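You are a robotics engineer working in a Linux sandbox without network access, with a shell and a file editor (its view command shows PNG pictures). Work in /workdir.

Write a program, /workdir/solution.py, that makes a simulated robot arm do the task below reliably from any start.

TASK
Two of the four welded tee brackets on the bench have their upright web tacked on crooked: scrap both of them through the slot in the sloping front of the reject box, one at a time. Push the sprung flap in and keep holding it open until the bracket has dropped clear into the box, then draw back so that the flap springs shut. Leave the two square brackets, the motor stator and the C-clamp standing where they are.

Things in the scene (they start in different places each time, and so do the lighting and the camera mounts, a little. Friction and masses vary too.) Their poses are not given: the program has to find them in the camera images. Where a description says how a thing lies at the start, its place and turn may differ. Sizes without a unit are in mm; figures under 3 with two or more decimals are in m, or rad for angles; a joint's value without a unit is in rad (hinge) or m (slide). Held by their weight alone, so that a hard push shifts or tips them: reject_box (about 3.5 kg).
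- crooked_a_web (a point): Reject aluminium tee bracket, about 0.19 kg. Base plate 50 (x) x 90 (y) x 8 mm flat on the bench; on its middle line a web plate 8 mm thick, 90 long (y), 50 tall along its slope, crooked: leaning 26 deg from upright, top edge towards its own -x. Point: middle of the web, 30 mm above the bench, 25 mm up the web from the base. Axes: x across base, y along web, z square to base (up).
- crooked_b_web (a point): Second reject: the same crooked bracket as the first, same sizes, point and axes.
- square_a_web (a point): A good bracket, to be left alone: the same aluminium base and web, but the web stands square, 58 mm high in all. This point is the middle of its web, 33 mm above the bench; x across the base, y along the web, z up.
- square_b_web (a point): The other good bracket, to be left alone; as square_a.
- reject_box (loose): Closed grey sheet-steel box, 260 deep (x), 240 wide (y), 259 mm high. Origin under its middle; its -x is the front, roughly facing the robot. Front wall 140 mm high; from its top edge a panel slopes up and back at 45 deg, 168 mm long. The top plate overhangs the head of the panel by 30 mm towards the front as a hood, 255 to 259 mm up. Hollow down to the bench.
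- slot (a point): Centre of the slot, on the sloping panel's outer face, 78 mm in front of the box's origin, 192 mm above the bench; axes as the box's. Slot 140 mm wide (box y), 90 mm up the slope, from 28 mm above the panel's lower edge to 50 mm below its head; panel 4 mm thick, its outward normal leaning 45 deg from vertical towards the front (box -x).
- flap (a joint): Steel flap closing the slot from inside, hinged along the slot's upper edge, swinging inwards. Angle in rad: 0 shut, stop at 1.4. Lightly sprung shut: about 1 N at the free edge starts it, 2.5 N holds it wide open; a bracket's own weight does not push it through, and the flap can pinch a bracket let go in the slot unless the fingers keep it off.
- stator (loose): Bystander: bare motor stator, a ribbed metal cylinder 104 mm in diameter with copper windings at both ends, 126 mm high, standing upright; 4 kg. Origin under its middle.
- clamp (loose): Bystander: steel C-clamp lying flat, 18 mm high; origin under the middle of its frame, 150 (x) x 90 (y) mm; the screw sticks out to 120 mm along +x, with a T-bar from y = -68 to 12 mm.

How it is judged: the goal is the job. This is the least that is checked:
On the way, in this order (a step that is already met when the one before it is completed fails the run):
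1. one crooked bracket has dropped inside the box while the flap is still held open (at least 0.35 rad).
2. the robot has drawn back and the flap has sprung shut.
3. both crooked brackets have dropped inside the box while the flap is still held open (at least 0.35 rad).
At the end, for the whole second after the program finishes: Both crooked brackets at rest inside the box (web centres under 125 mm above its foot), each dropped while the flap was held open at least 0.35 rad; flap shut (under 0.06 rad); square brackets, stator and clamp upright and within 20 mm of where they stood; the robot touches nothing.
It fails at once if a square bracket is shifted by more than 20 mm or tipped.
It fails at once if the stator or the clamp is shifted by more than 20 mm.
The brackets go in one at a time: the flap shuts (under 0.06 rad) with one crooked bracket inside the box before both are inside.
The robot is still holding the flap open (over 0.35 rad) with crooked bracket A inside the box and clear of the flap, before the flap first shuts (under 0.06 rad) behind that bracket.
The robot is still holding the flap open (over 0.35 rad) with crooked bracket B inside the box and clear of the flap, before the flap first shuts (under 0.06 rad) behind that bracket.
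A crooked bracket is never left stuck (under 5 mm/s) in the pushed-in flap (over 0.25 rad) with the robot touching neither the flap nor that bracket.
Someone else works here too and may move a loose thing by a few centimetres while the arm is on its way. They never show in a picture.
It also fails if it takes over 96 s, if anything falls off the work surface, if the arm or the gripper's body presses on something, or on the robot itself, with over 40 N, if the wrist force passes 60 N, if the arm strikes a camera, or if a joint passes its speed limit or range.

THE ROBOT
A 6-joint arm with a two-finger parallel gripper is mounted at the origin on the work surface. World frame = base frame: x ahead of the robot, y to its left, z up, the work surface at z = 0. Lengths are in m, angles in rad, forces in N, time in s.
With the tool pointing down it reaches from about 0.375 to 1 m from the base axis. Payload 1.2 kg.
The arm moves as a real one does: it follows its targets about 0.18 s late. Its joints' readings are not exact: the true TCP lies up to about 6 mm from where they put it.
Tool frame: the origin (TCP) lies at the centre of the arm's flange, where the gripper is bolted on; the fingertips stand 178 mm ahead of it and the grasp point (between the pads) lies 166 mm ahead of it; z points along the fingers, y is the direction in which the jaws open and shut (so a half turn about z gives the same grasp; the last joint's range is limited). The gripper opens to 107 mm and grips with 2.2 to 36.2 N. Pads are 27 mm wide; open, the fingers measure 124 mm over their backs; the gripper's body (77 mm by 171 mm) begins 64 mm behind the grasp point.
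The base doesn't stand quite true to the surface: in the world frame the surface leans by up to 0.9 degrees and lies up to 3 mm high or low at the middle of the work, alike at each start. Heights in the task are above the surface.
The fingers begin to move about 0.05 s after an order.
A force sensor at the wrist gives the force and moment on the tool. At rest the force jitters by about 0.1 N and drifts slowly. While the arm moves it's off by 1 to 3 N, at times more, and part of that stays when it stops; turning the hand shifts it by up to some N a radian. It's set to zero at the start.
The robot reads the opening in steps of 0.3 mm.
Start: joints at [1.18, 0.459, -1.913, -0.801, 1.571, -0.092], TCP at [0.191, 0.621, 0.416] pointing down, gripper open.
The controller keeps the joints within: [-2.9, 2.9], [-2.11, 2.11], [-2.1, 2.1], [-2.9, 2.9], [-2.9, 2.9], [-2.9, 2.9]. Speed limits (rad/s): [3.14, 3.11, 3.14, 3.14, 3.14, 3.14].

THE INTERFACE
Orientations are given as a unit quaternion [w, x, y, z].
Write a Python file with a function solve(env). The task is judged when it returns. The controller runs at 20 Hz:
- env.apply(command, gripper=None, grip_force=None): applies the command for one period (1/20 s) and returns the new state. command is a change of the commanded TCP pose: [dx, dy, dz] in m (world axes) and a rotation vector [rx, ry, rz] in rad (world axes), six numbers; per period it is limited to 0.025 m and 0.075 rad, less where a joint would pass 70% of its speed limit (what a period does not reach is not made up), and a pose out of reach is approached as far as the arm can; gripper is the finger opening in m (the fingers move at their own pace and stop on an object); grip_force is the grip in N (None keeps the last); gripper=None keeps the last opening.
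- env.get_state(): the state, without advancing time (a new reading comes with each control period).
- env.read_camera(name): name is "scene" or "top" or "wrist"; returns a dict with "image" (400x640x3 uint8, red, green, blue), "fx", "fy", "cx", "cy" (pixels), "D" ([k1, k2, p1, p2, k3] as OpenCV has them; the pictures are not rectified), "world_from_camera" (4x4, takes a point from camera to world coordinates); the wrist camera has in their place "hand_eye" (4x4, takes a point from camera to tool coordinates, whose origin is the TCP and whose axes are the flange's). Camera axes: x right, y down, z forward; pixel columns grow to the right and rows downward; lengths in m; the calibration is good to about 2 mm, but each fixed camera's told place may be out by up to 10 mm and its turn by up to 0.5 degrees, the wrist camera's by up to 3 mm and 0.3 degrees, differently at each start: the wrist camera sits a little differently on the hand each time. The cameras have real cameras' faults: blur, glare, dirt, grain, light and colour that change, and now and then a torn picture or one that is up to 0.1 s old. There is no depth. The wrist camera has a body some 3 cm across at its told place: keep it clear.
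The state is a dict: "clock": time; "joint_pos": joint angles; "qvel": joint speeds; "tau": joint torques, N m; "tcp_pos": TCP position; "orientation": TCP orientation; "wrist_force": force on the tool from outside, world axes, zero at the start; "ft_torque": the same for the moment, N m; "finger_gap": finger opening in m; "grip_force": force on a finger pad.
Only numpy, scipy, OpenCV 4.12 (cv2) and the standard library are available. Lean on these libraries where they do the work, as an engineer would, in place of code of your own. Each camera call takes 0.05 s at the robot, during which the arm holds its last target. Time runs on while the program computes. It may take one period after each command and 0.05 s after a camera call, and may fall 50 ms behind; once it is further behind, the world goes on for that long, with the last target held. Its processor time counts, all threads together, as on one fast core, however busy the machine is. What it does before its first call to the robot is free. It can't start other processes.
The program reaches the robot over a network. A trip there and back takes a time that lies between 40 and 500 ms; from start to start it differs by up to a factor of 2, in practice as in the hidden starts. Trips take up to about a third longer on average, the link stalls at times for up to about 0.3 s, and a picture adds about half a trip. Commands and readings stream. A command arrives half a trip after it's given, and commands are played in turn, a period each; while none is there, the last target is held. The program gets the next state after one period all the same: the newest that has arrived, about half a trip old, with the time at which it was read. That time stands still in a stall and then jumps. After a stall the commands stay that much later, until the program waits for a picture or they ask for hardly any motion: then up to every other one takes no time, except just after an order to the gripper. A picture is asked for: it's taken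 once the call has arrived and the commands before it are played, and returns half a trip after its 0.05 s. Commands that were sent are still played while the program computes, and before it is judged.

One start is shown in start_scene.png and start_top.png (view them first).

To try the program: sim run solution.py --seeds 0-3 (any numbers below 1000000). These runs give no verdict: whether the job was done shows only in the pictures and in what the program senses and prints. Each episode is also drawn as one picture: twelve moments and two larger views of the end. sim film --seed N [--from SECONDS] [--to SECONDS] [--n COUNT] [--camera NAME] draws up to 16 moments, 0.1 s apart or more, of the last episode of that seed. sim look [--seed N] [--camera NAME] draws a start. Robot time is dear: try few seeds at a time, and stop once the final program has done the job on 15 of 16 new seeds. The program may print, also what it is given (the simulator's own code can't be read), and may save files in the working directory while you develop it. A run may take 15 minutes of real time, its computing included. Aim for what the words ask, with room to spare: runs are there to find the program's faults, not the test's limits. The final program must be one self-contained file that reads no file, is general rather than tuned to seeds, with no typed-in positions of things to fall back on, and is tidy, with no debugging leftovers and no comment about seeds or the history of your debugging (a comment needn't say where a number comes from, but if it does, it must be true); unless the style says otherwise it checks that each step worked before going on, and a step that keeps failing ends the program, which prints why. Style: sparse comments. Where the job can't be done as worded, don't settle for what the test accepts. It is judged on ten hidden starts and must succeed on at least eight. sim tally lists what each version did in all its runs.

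View /workdir/start_scene.png

View /workdir/start_top.png

```bash
cd /workdir; ls -la; sim --help; nproc; python3 -c "import cv2,scipy,numpy;print(cv2.__version__,scipy.__version__,numpy.__version__)"; pip list 2>/dev/null
```

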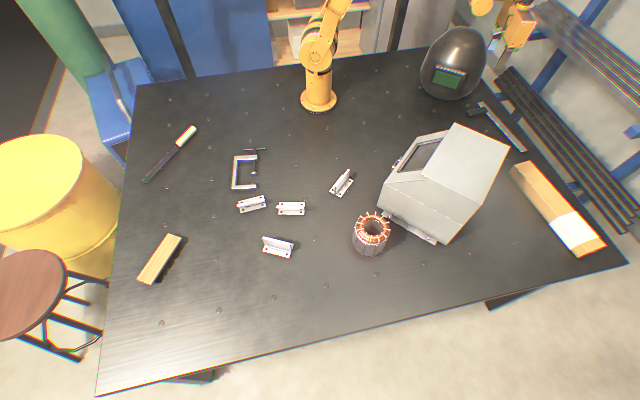

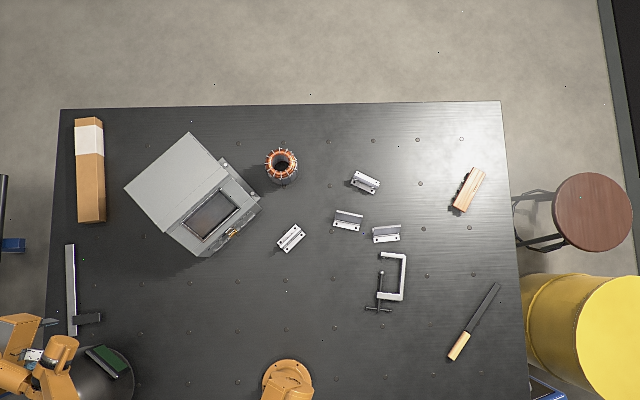

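```text
total 680
drwxr-xr-x  3 agent agent   4096 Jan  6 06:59 .
drwxr-xr-x 23 root  root    4096 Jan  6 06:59 ..
drwxr-xr-x  2 agent agent   4096 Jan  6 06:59 pics
-rw-r--r--  1 agent agent 340331 Jan  1  1970 start_scene.png
-rw-r--r--  1 agent agent 336223 Jan  1  1970 start_top.png
usage: sim [-h] {run,look,film,tally} ...

positional arguments:
  {run,look,film,tally}

options:
  -h, --help            show this help message and exit
4
4.12.0 1.16.1 2.3.5
```

```bash
cd /workdir; for c in run look film tally; do sim $c --help; done; sim look --seed 1; sim look --seed 1 --camera wrist; ls pics
```

```bash
cd /workdir; python3 -c "
import cv2,numpy as np
a=cv2.imread('start_top.png')[110:330,110:440];b=cv2.imread('start_scene.png')[100:290,200:530]
cv2.imwrite('z.png',cv2.resize(np.vstack([a,b]),None,fx=4,fy=4,interpolation=cv2.INTER_CUBIC))"
```

View /workdir/z.png

```text
usage: sim run [-h] [--seeds SEEDS] [--film] program

positional arguments:
  program

options:
  -h, --help     show this help message and exit
  --seeds SEEDS
  --film
usage: sim look [-h] [--seed SEED] [--camera CAMERA]

options:
  -h, --help       show this help message and exit
  --seed SEED
  --camera CAMERA
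usage: sim film [-h] [--seed SEED] [--from START] [--to STOP] [--n N]
                [--camera CAMERA]

options:
  -h, --help       show this help message and exit
  --seed SEED
  --from START
  --to STOP
  --n N
  --camera CAMERA
usage: sim tally [-h] [program]

positional arguments:
  program

options:
  -h, --help  show this help message and exit
picture: /workdir/pics/look_1.png
picture: /workdir/pics/look_2.png
look_1.png
look_2.png
```

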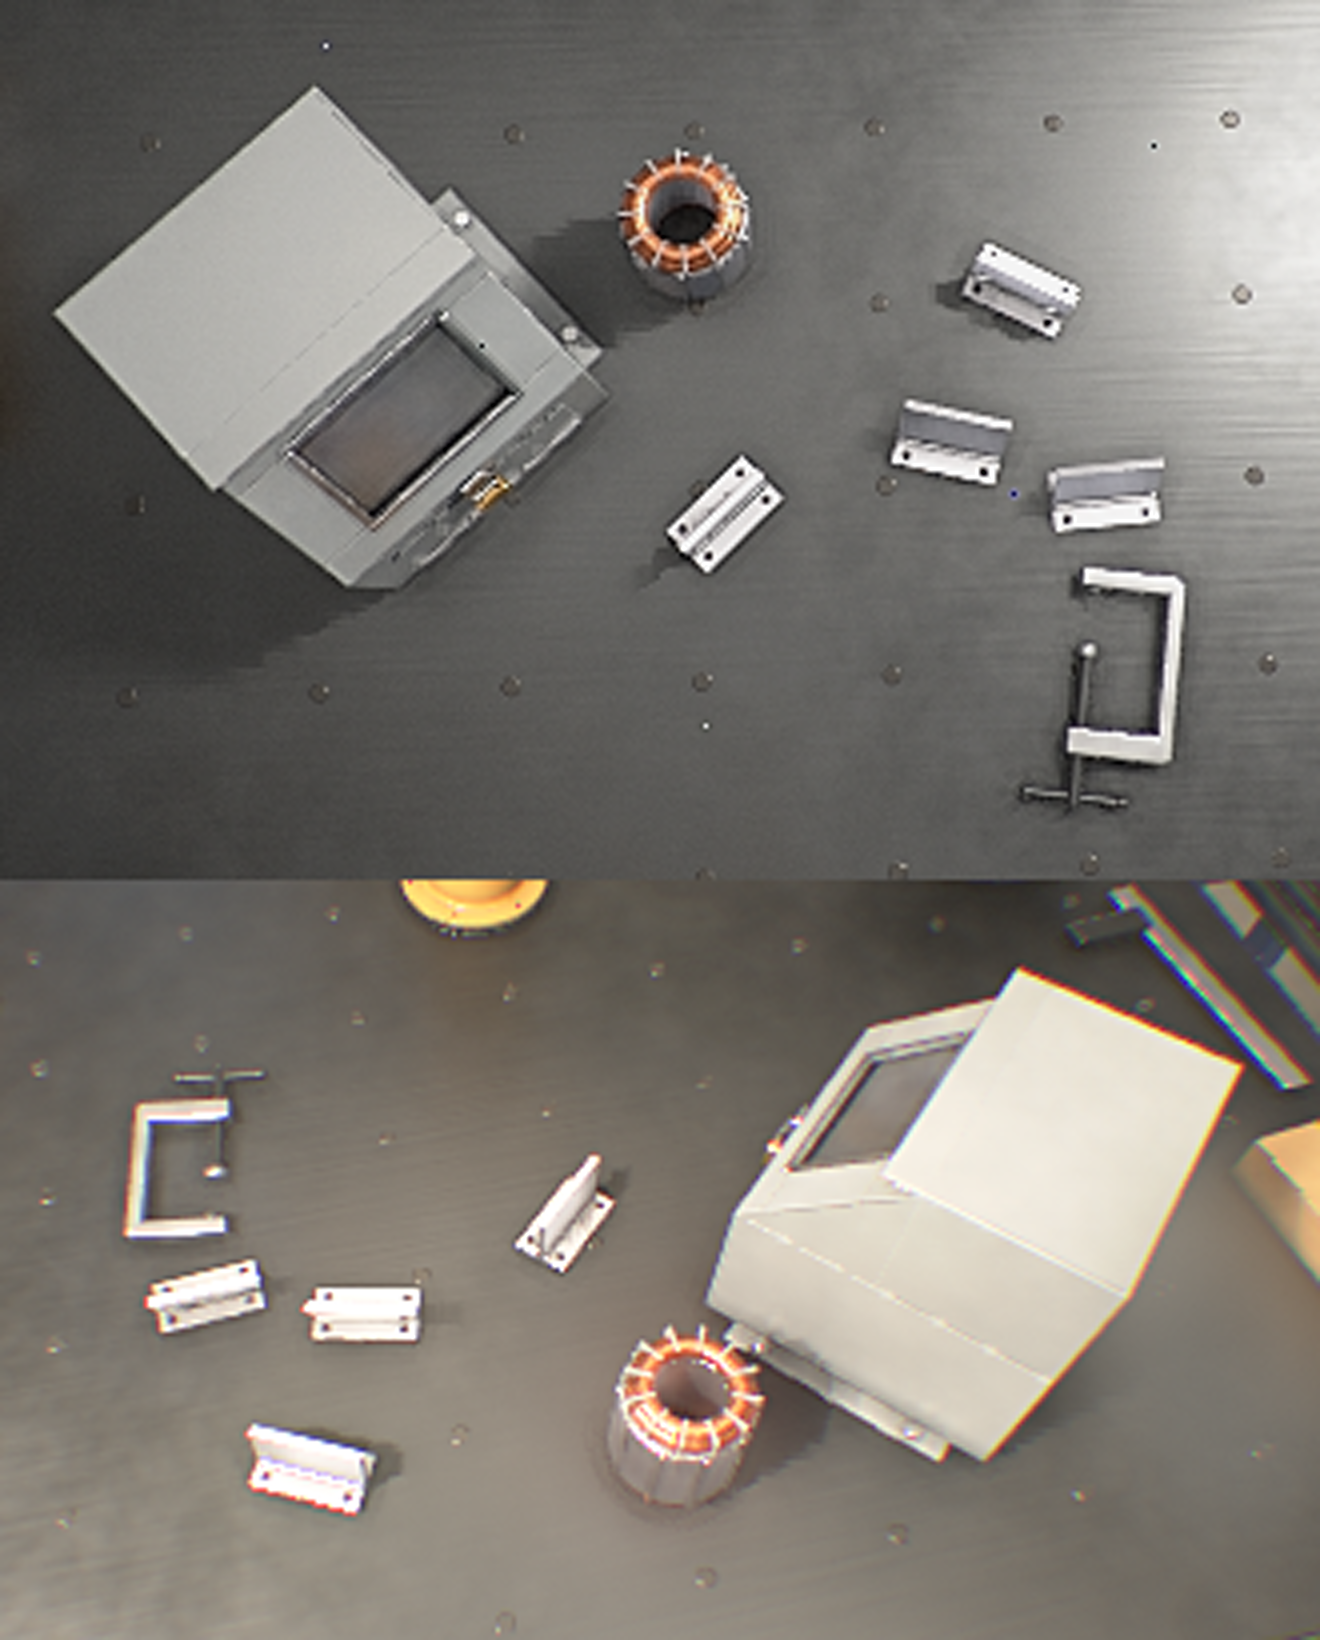

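```bash
cd /workdir; for s in 2 3 4 5 6 7 8 9; do sim look --seed $s --camera top; done; python3 -c "
import cv2,numpy as np
I=[cv2.imread(f'pics/look_{i}.png') for i in range(1,11)]
print([i.shape for i in I])
cv2.imwrite('z.png',np.vstack([np.hstack(I[2+2*k:4+2*k]) for k in range(4)]))"
```

View /workdir/z.png

View /workdir/pics/look_1.png

View /workdir/pics/look_2.png

```text
picture: /workdir/pics/look_3.png
picture: /workdir/pics/look_4.png
picture: /workdir/pics/look_5.png
picture: /workdir/pics/look_6.png
picture: /workdir/pics/look_7.png
picture: /workdir/pics/look_8.png
picture: /workdir/pics/look_9.png
picture: /workdir/pics/look_10.png
[(400, 640, 3), (400, 640, 3), (400, 640, 3), (400, 640, 3), (400, 640, 3), (400, 640, 3), (400, 640, 3), (400, 640, 3), (400, 640, 3), (400, 640, 3)]
```

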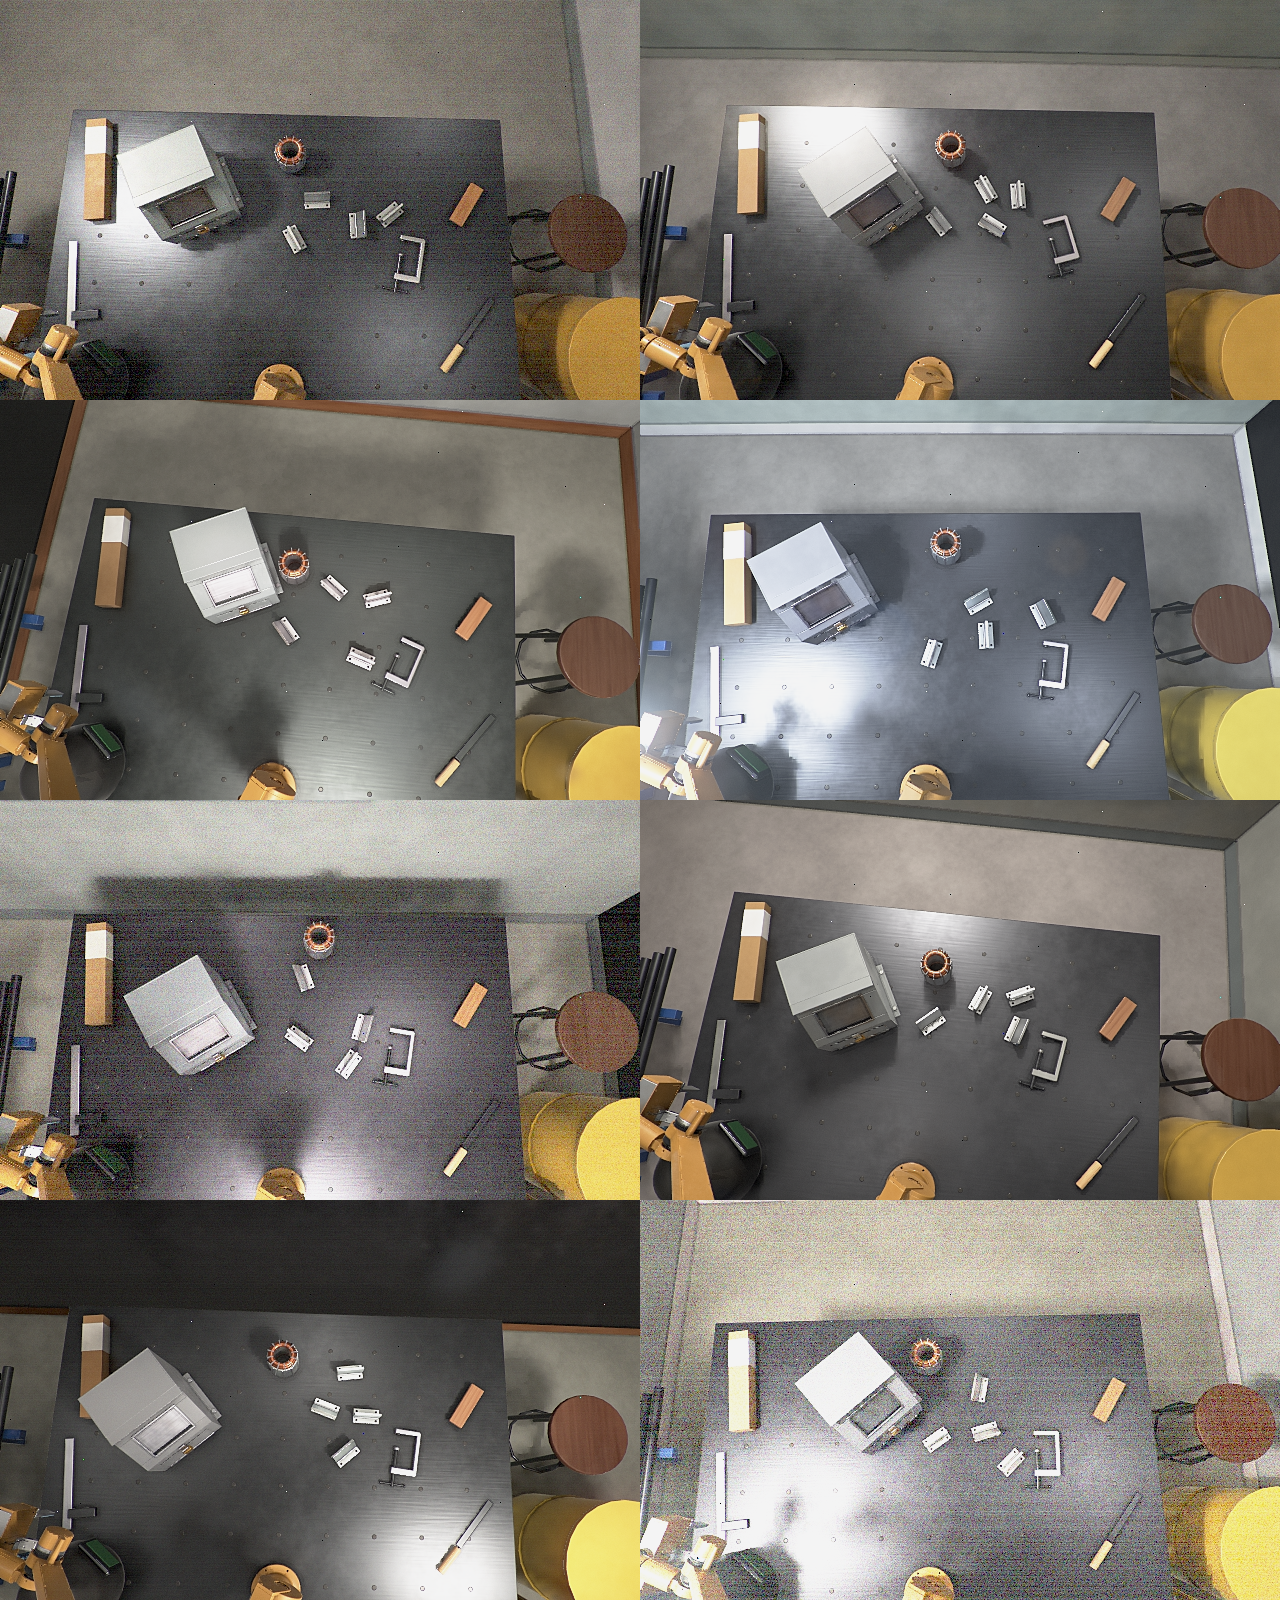

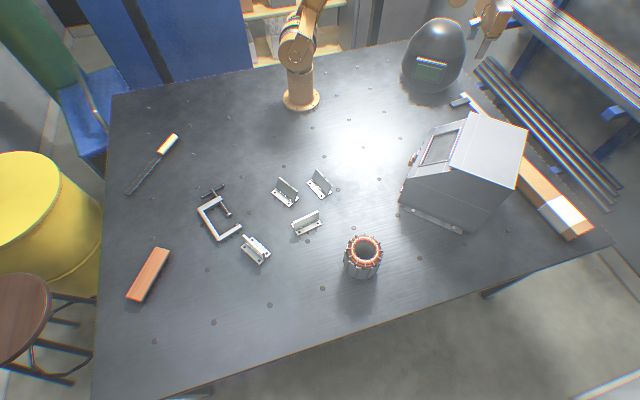

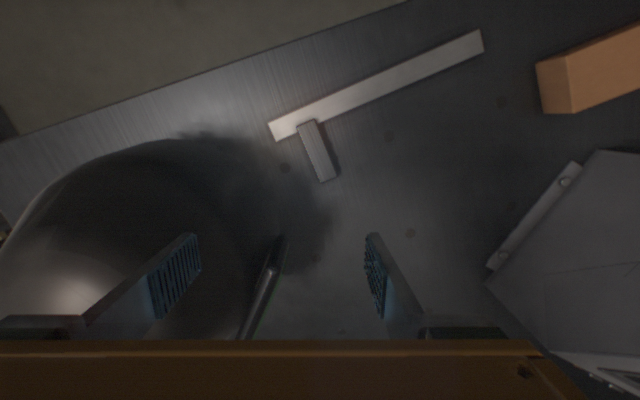

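```bash
cd /workdir; mkdir -p dev data; cat > dev/probe.py <<'E'
import numpy as np, pickle, time
from scipy.spatial.transform import Rotation as R
def solve(env):
    log=[];pics=[]
    s=env.get_state(); print(s)
    P=np.array(s['tcp_pos']);Q=R.from_quat(s['orientation'],scalar_first=True)
    def pic(n):
        c=env.read_camera(n); c['name']=n; c['state']=env.get_state(); pics.append(c); return c
    for n in('scene','top','wrist'):
        c=pic(n); print(n,{k:v for k,v in c.items() if k not in('image','state')})
    def go(p,q,g=None):
        nonlocal P,Q
        d=np.array(p)-P; r=(q*Q.inv()).as_rotvec()
        n=int(max(np.linalg.norm(d)/.012,np.linalg.norm(r)/.035,6))+1
        w=np.diff((1-np.cos(np.linspace(0,np.pi,n+1)))/2)
        for k in w: log.append(env.apply(np.r_[d*k,r*k],g))
        for k in range(12): log.append(env.apply(np.zeros(6),g))
        P=np.array(p,float);Q=q
        c=pic('wrist'); s=c['state']; print(round(s['clock'],2),np.round(s['joint_pos'],2),np.round(np.array(s['tcp_pos'])-P,4),np.round(s['wrist_force'],1))
    Q0=Q; Z=lambda a:R.from_rotvec([0,0,a])
    go(P+[0,0,.12],Q0)
    go([.42,.35,.55],Z(-.5)*Q0)
    go([.5,0,.5],Z(-1.2)*Q0)
    go([.55,-.15,.42],Z(-1.2)*Q0)
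    go([.6,-.15,.36],Z(-.2)*Q0,.04)
    go([.55,-.15,.36],R.from_rotvec([.3,0,0])*Z(-2.2)*Q0,0.0)
    go([.5,-.1,.40],R.from_rotvec([0,-.4,0])*Z(-1.2)*Q0,.107)
    go([.4,.1,.48],Z(.5)*R.from_rotvec([0,-.6,0])*Z(-1.2)*Q0)
    pic('scene');pic('top')
    pickle.dump((log,pics),open('data/probe.pkl','wb'))
E
sim run dev/probe.py --seeds 0
```

```text
seed 0: ran (19.28 s)
  peaks (forces smoothed over 0.04 s; joint_speed as a share of its limit): {'wrist_N': 1.16, 'joint_speed': 0.32}
  printed:
    {'clock': 0.0, 'joint_pos': array([ 1.17959122,  0.45851822, -1.91328148, -0.80004032,  1.57079538,
           -0.09240389]), 'qvel': array([ 0.00030502, -0.0001343 , -0.00069617,  0.00039644, -0.00028894,
            0.00027341]), 'tau': array([ 2.35893873e-01, -2.32484982e+01,  8.20472643e+00, -1.96534187e+00,
            4.91481243e-03,  6.89940740e-03]), 'tcp_pos': array([0.1913067 , 0.62106417, 0.41584556]), 'orientation': array([ 2.49459846e-04,  8.04479477e-01,  5.93980252e-01, -4.11872217e-04]), 'wrist_force': array([0., 0., 0.]), 'ft_torque': array([-4.27878660e-05, -6.02038944e-04,  3.64179618e-04]), 'grip_force': 0.0, 'finger_gap': 0.106836}
    scene {'fx': 306.4, 'fy': 306.4, 'cx': 319.5, 'cy': 199.5, 'D': array([0., 0., 0., 0., 0.]), 'world_from_camera': array([[ 0.24292626,  0.84330819, -0.4793935 ,  1.03913579],
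           [ 0.96994755, -0.20417074,  0.13234821, -0.23444262],
           [ 0.0137322 , -0.4971374 , -0.86756316,  0.9536431 ],
           [ 0.        ,  0.        ,  0.        ,  1.        ]]), 'name': 'scene'}
    top {'fx': 386.4222222222222, 'fy': 386.5611111111111, 'cx': 321.1, 'cy': 199.57777777777778, 'D': array([ 8.700e-03, -5.664e-02, -3.500e-04,  8.000e-05,  3.764e-02]), 'world_from_camera': array([[-0.01011768, -0.97939155,  0.2017172 ,  0.36191104],
           [-0.99994169,  0.01067112,  0.00165638, -0.12785529],
           [-0.00377479, -0.20168868, -0.97944241,  1.32955098],
           [ 0.        ,  0.        ,  0.        ,  1.        ]]), 'name': 'top'}
    wrist {'fx': 268.5133333333333, 'fy': 268.5133333333333, 'cx': 319.5, 'cy': 199.5, 'D': array([0., 0., 0., 0., 0.]), 'hand_eye': array([[-3.97853650e-04, -9.56397570e-01, -2.92067679e-01,
             8.16237387e-02],
           [ 9.99999736e-01, -2.03011600e-04, -6.97419668e-04,
             2.31402998e-02],
           [ 6.07717349e-04, -2.92067880e-01,  9.56397399e-01,
             2.01903378e-02],
           [ 0.00000000e+00,  0.00000000e+00,  0.00000000e+00,
             1.00000000e+00]]), 'name': 'wrist'}
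    1.65 [ 1.18  0.31 -1.75 -0.5   1.57 -0.09] [ 0.0001  0.0002 -0.0003] [ 0.   0.2 -0. ]
    3.88 [ 0.59  0.12 -1.97 -0.52  1.57 -0.19] [-0.0003  0.0002  0.0004] [ 1.7 -0.7 -0.1]
    6.17 [-0.1   0.1  -2.1  -0.61  1.57 -0.18] [0.0166 0.0059 0.0137] [ 3.2 -3.1 -0.1]
    7.66 [-0.35  0.33 -2.06 -0.81  1.57 -0.42] [0.0165 0.006  0.0142] [ 3.3 -3.1 -0.1]
    9.85 [-0.32  0.5  -2.   -0.92  1.56 -1.4 ] [0.0166 0.0056 0.0138] [ 0.8 -0.2  0.1]
    13.48 [-0.37  0.42 -2.1  -0.82  1.86  0.54] [0.0166 0.0056 0.0137] [ 2.1 -6.6 -0.9]
    15.93 [-0.29  0.43 -2.1  -1.29  1.66 -0.35] [ 0.0839 -0.0108  0.0386] [ 3.1 -3.2  1.2]
    17.69 [ 0.03  0.22 -2.1  -1.21  1.79 -0.49] [ 0.1419 -0.0147  0.0661] [ 2.  -1.6  1.8]
seed 0 drawn, picture: /workdir/pics/film_1_0.png
1 run
```

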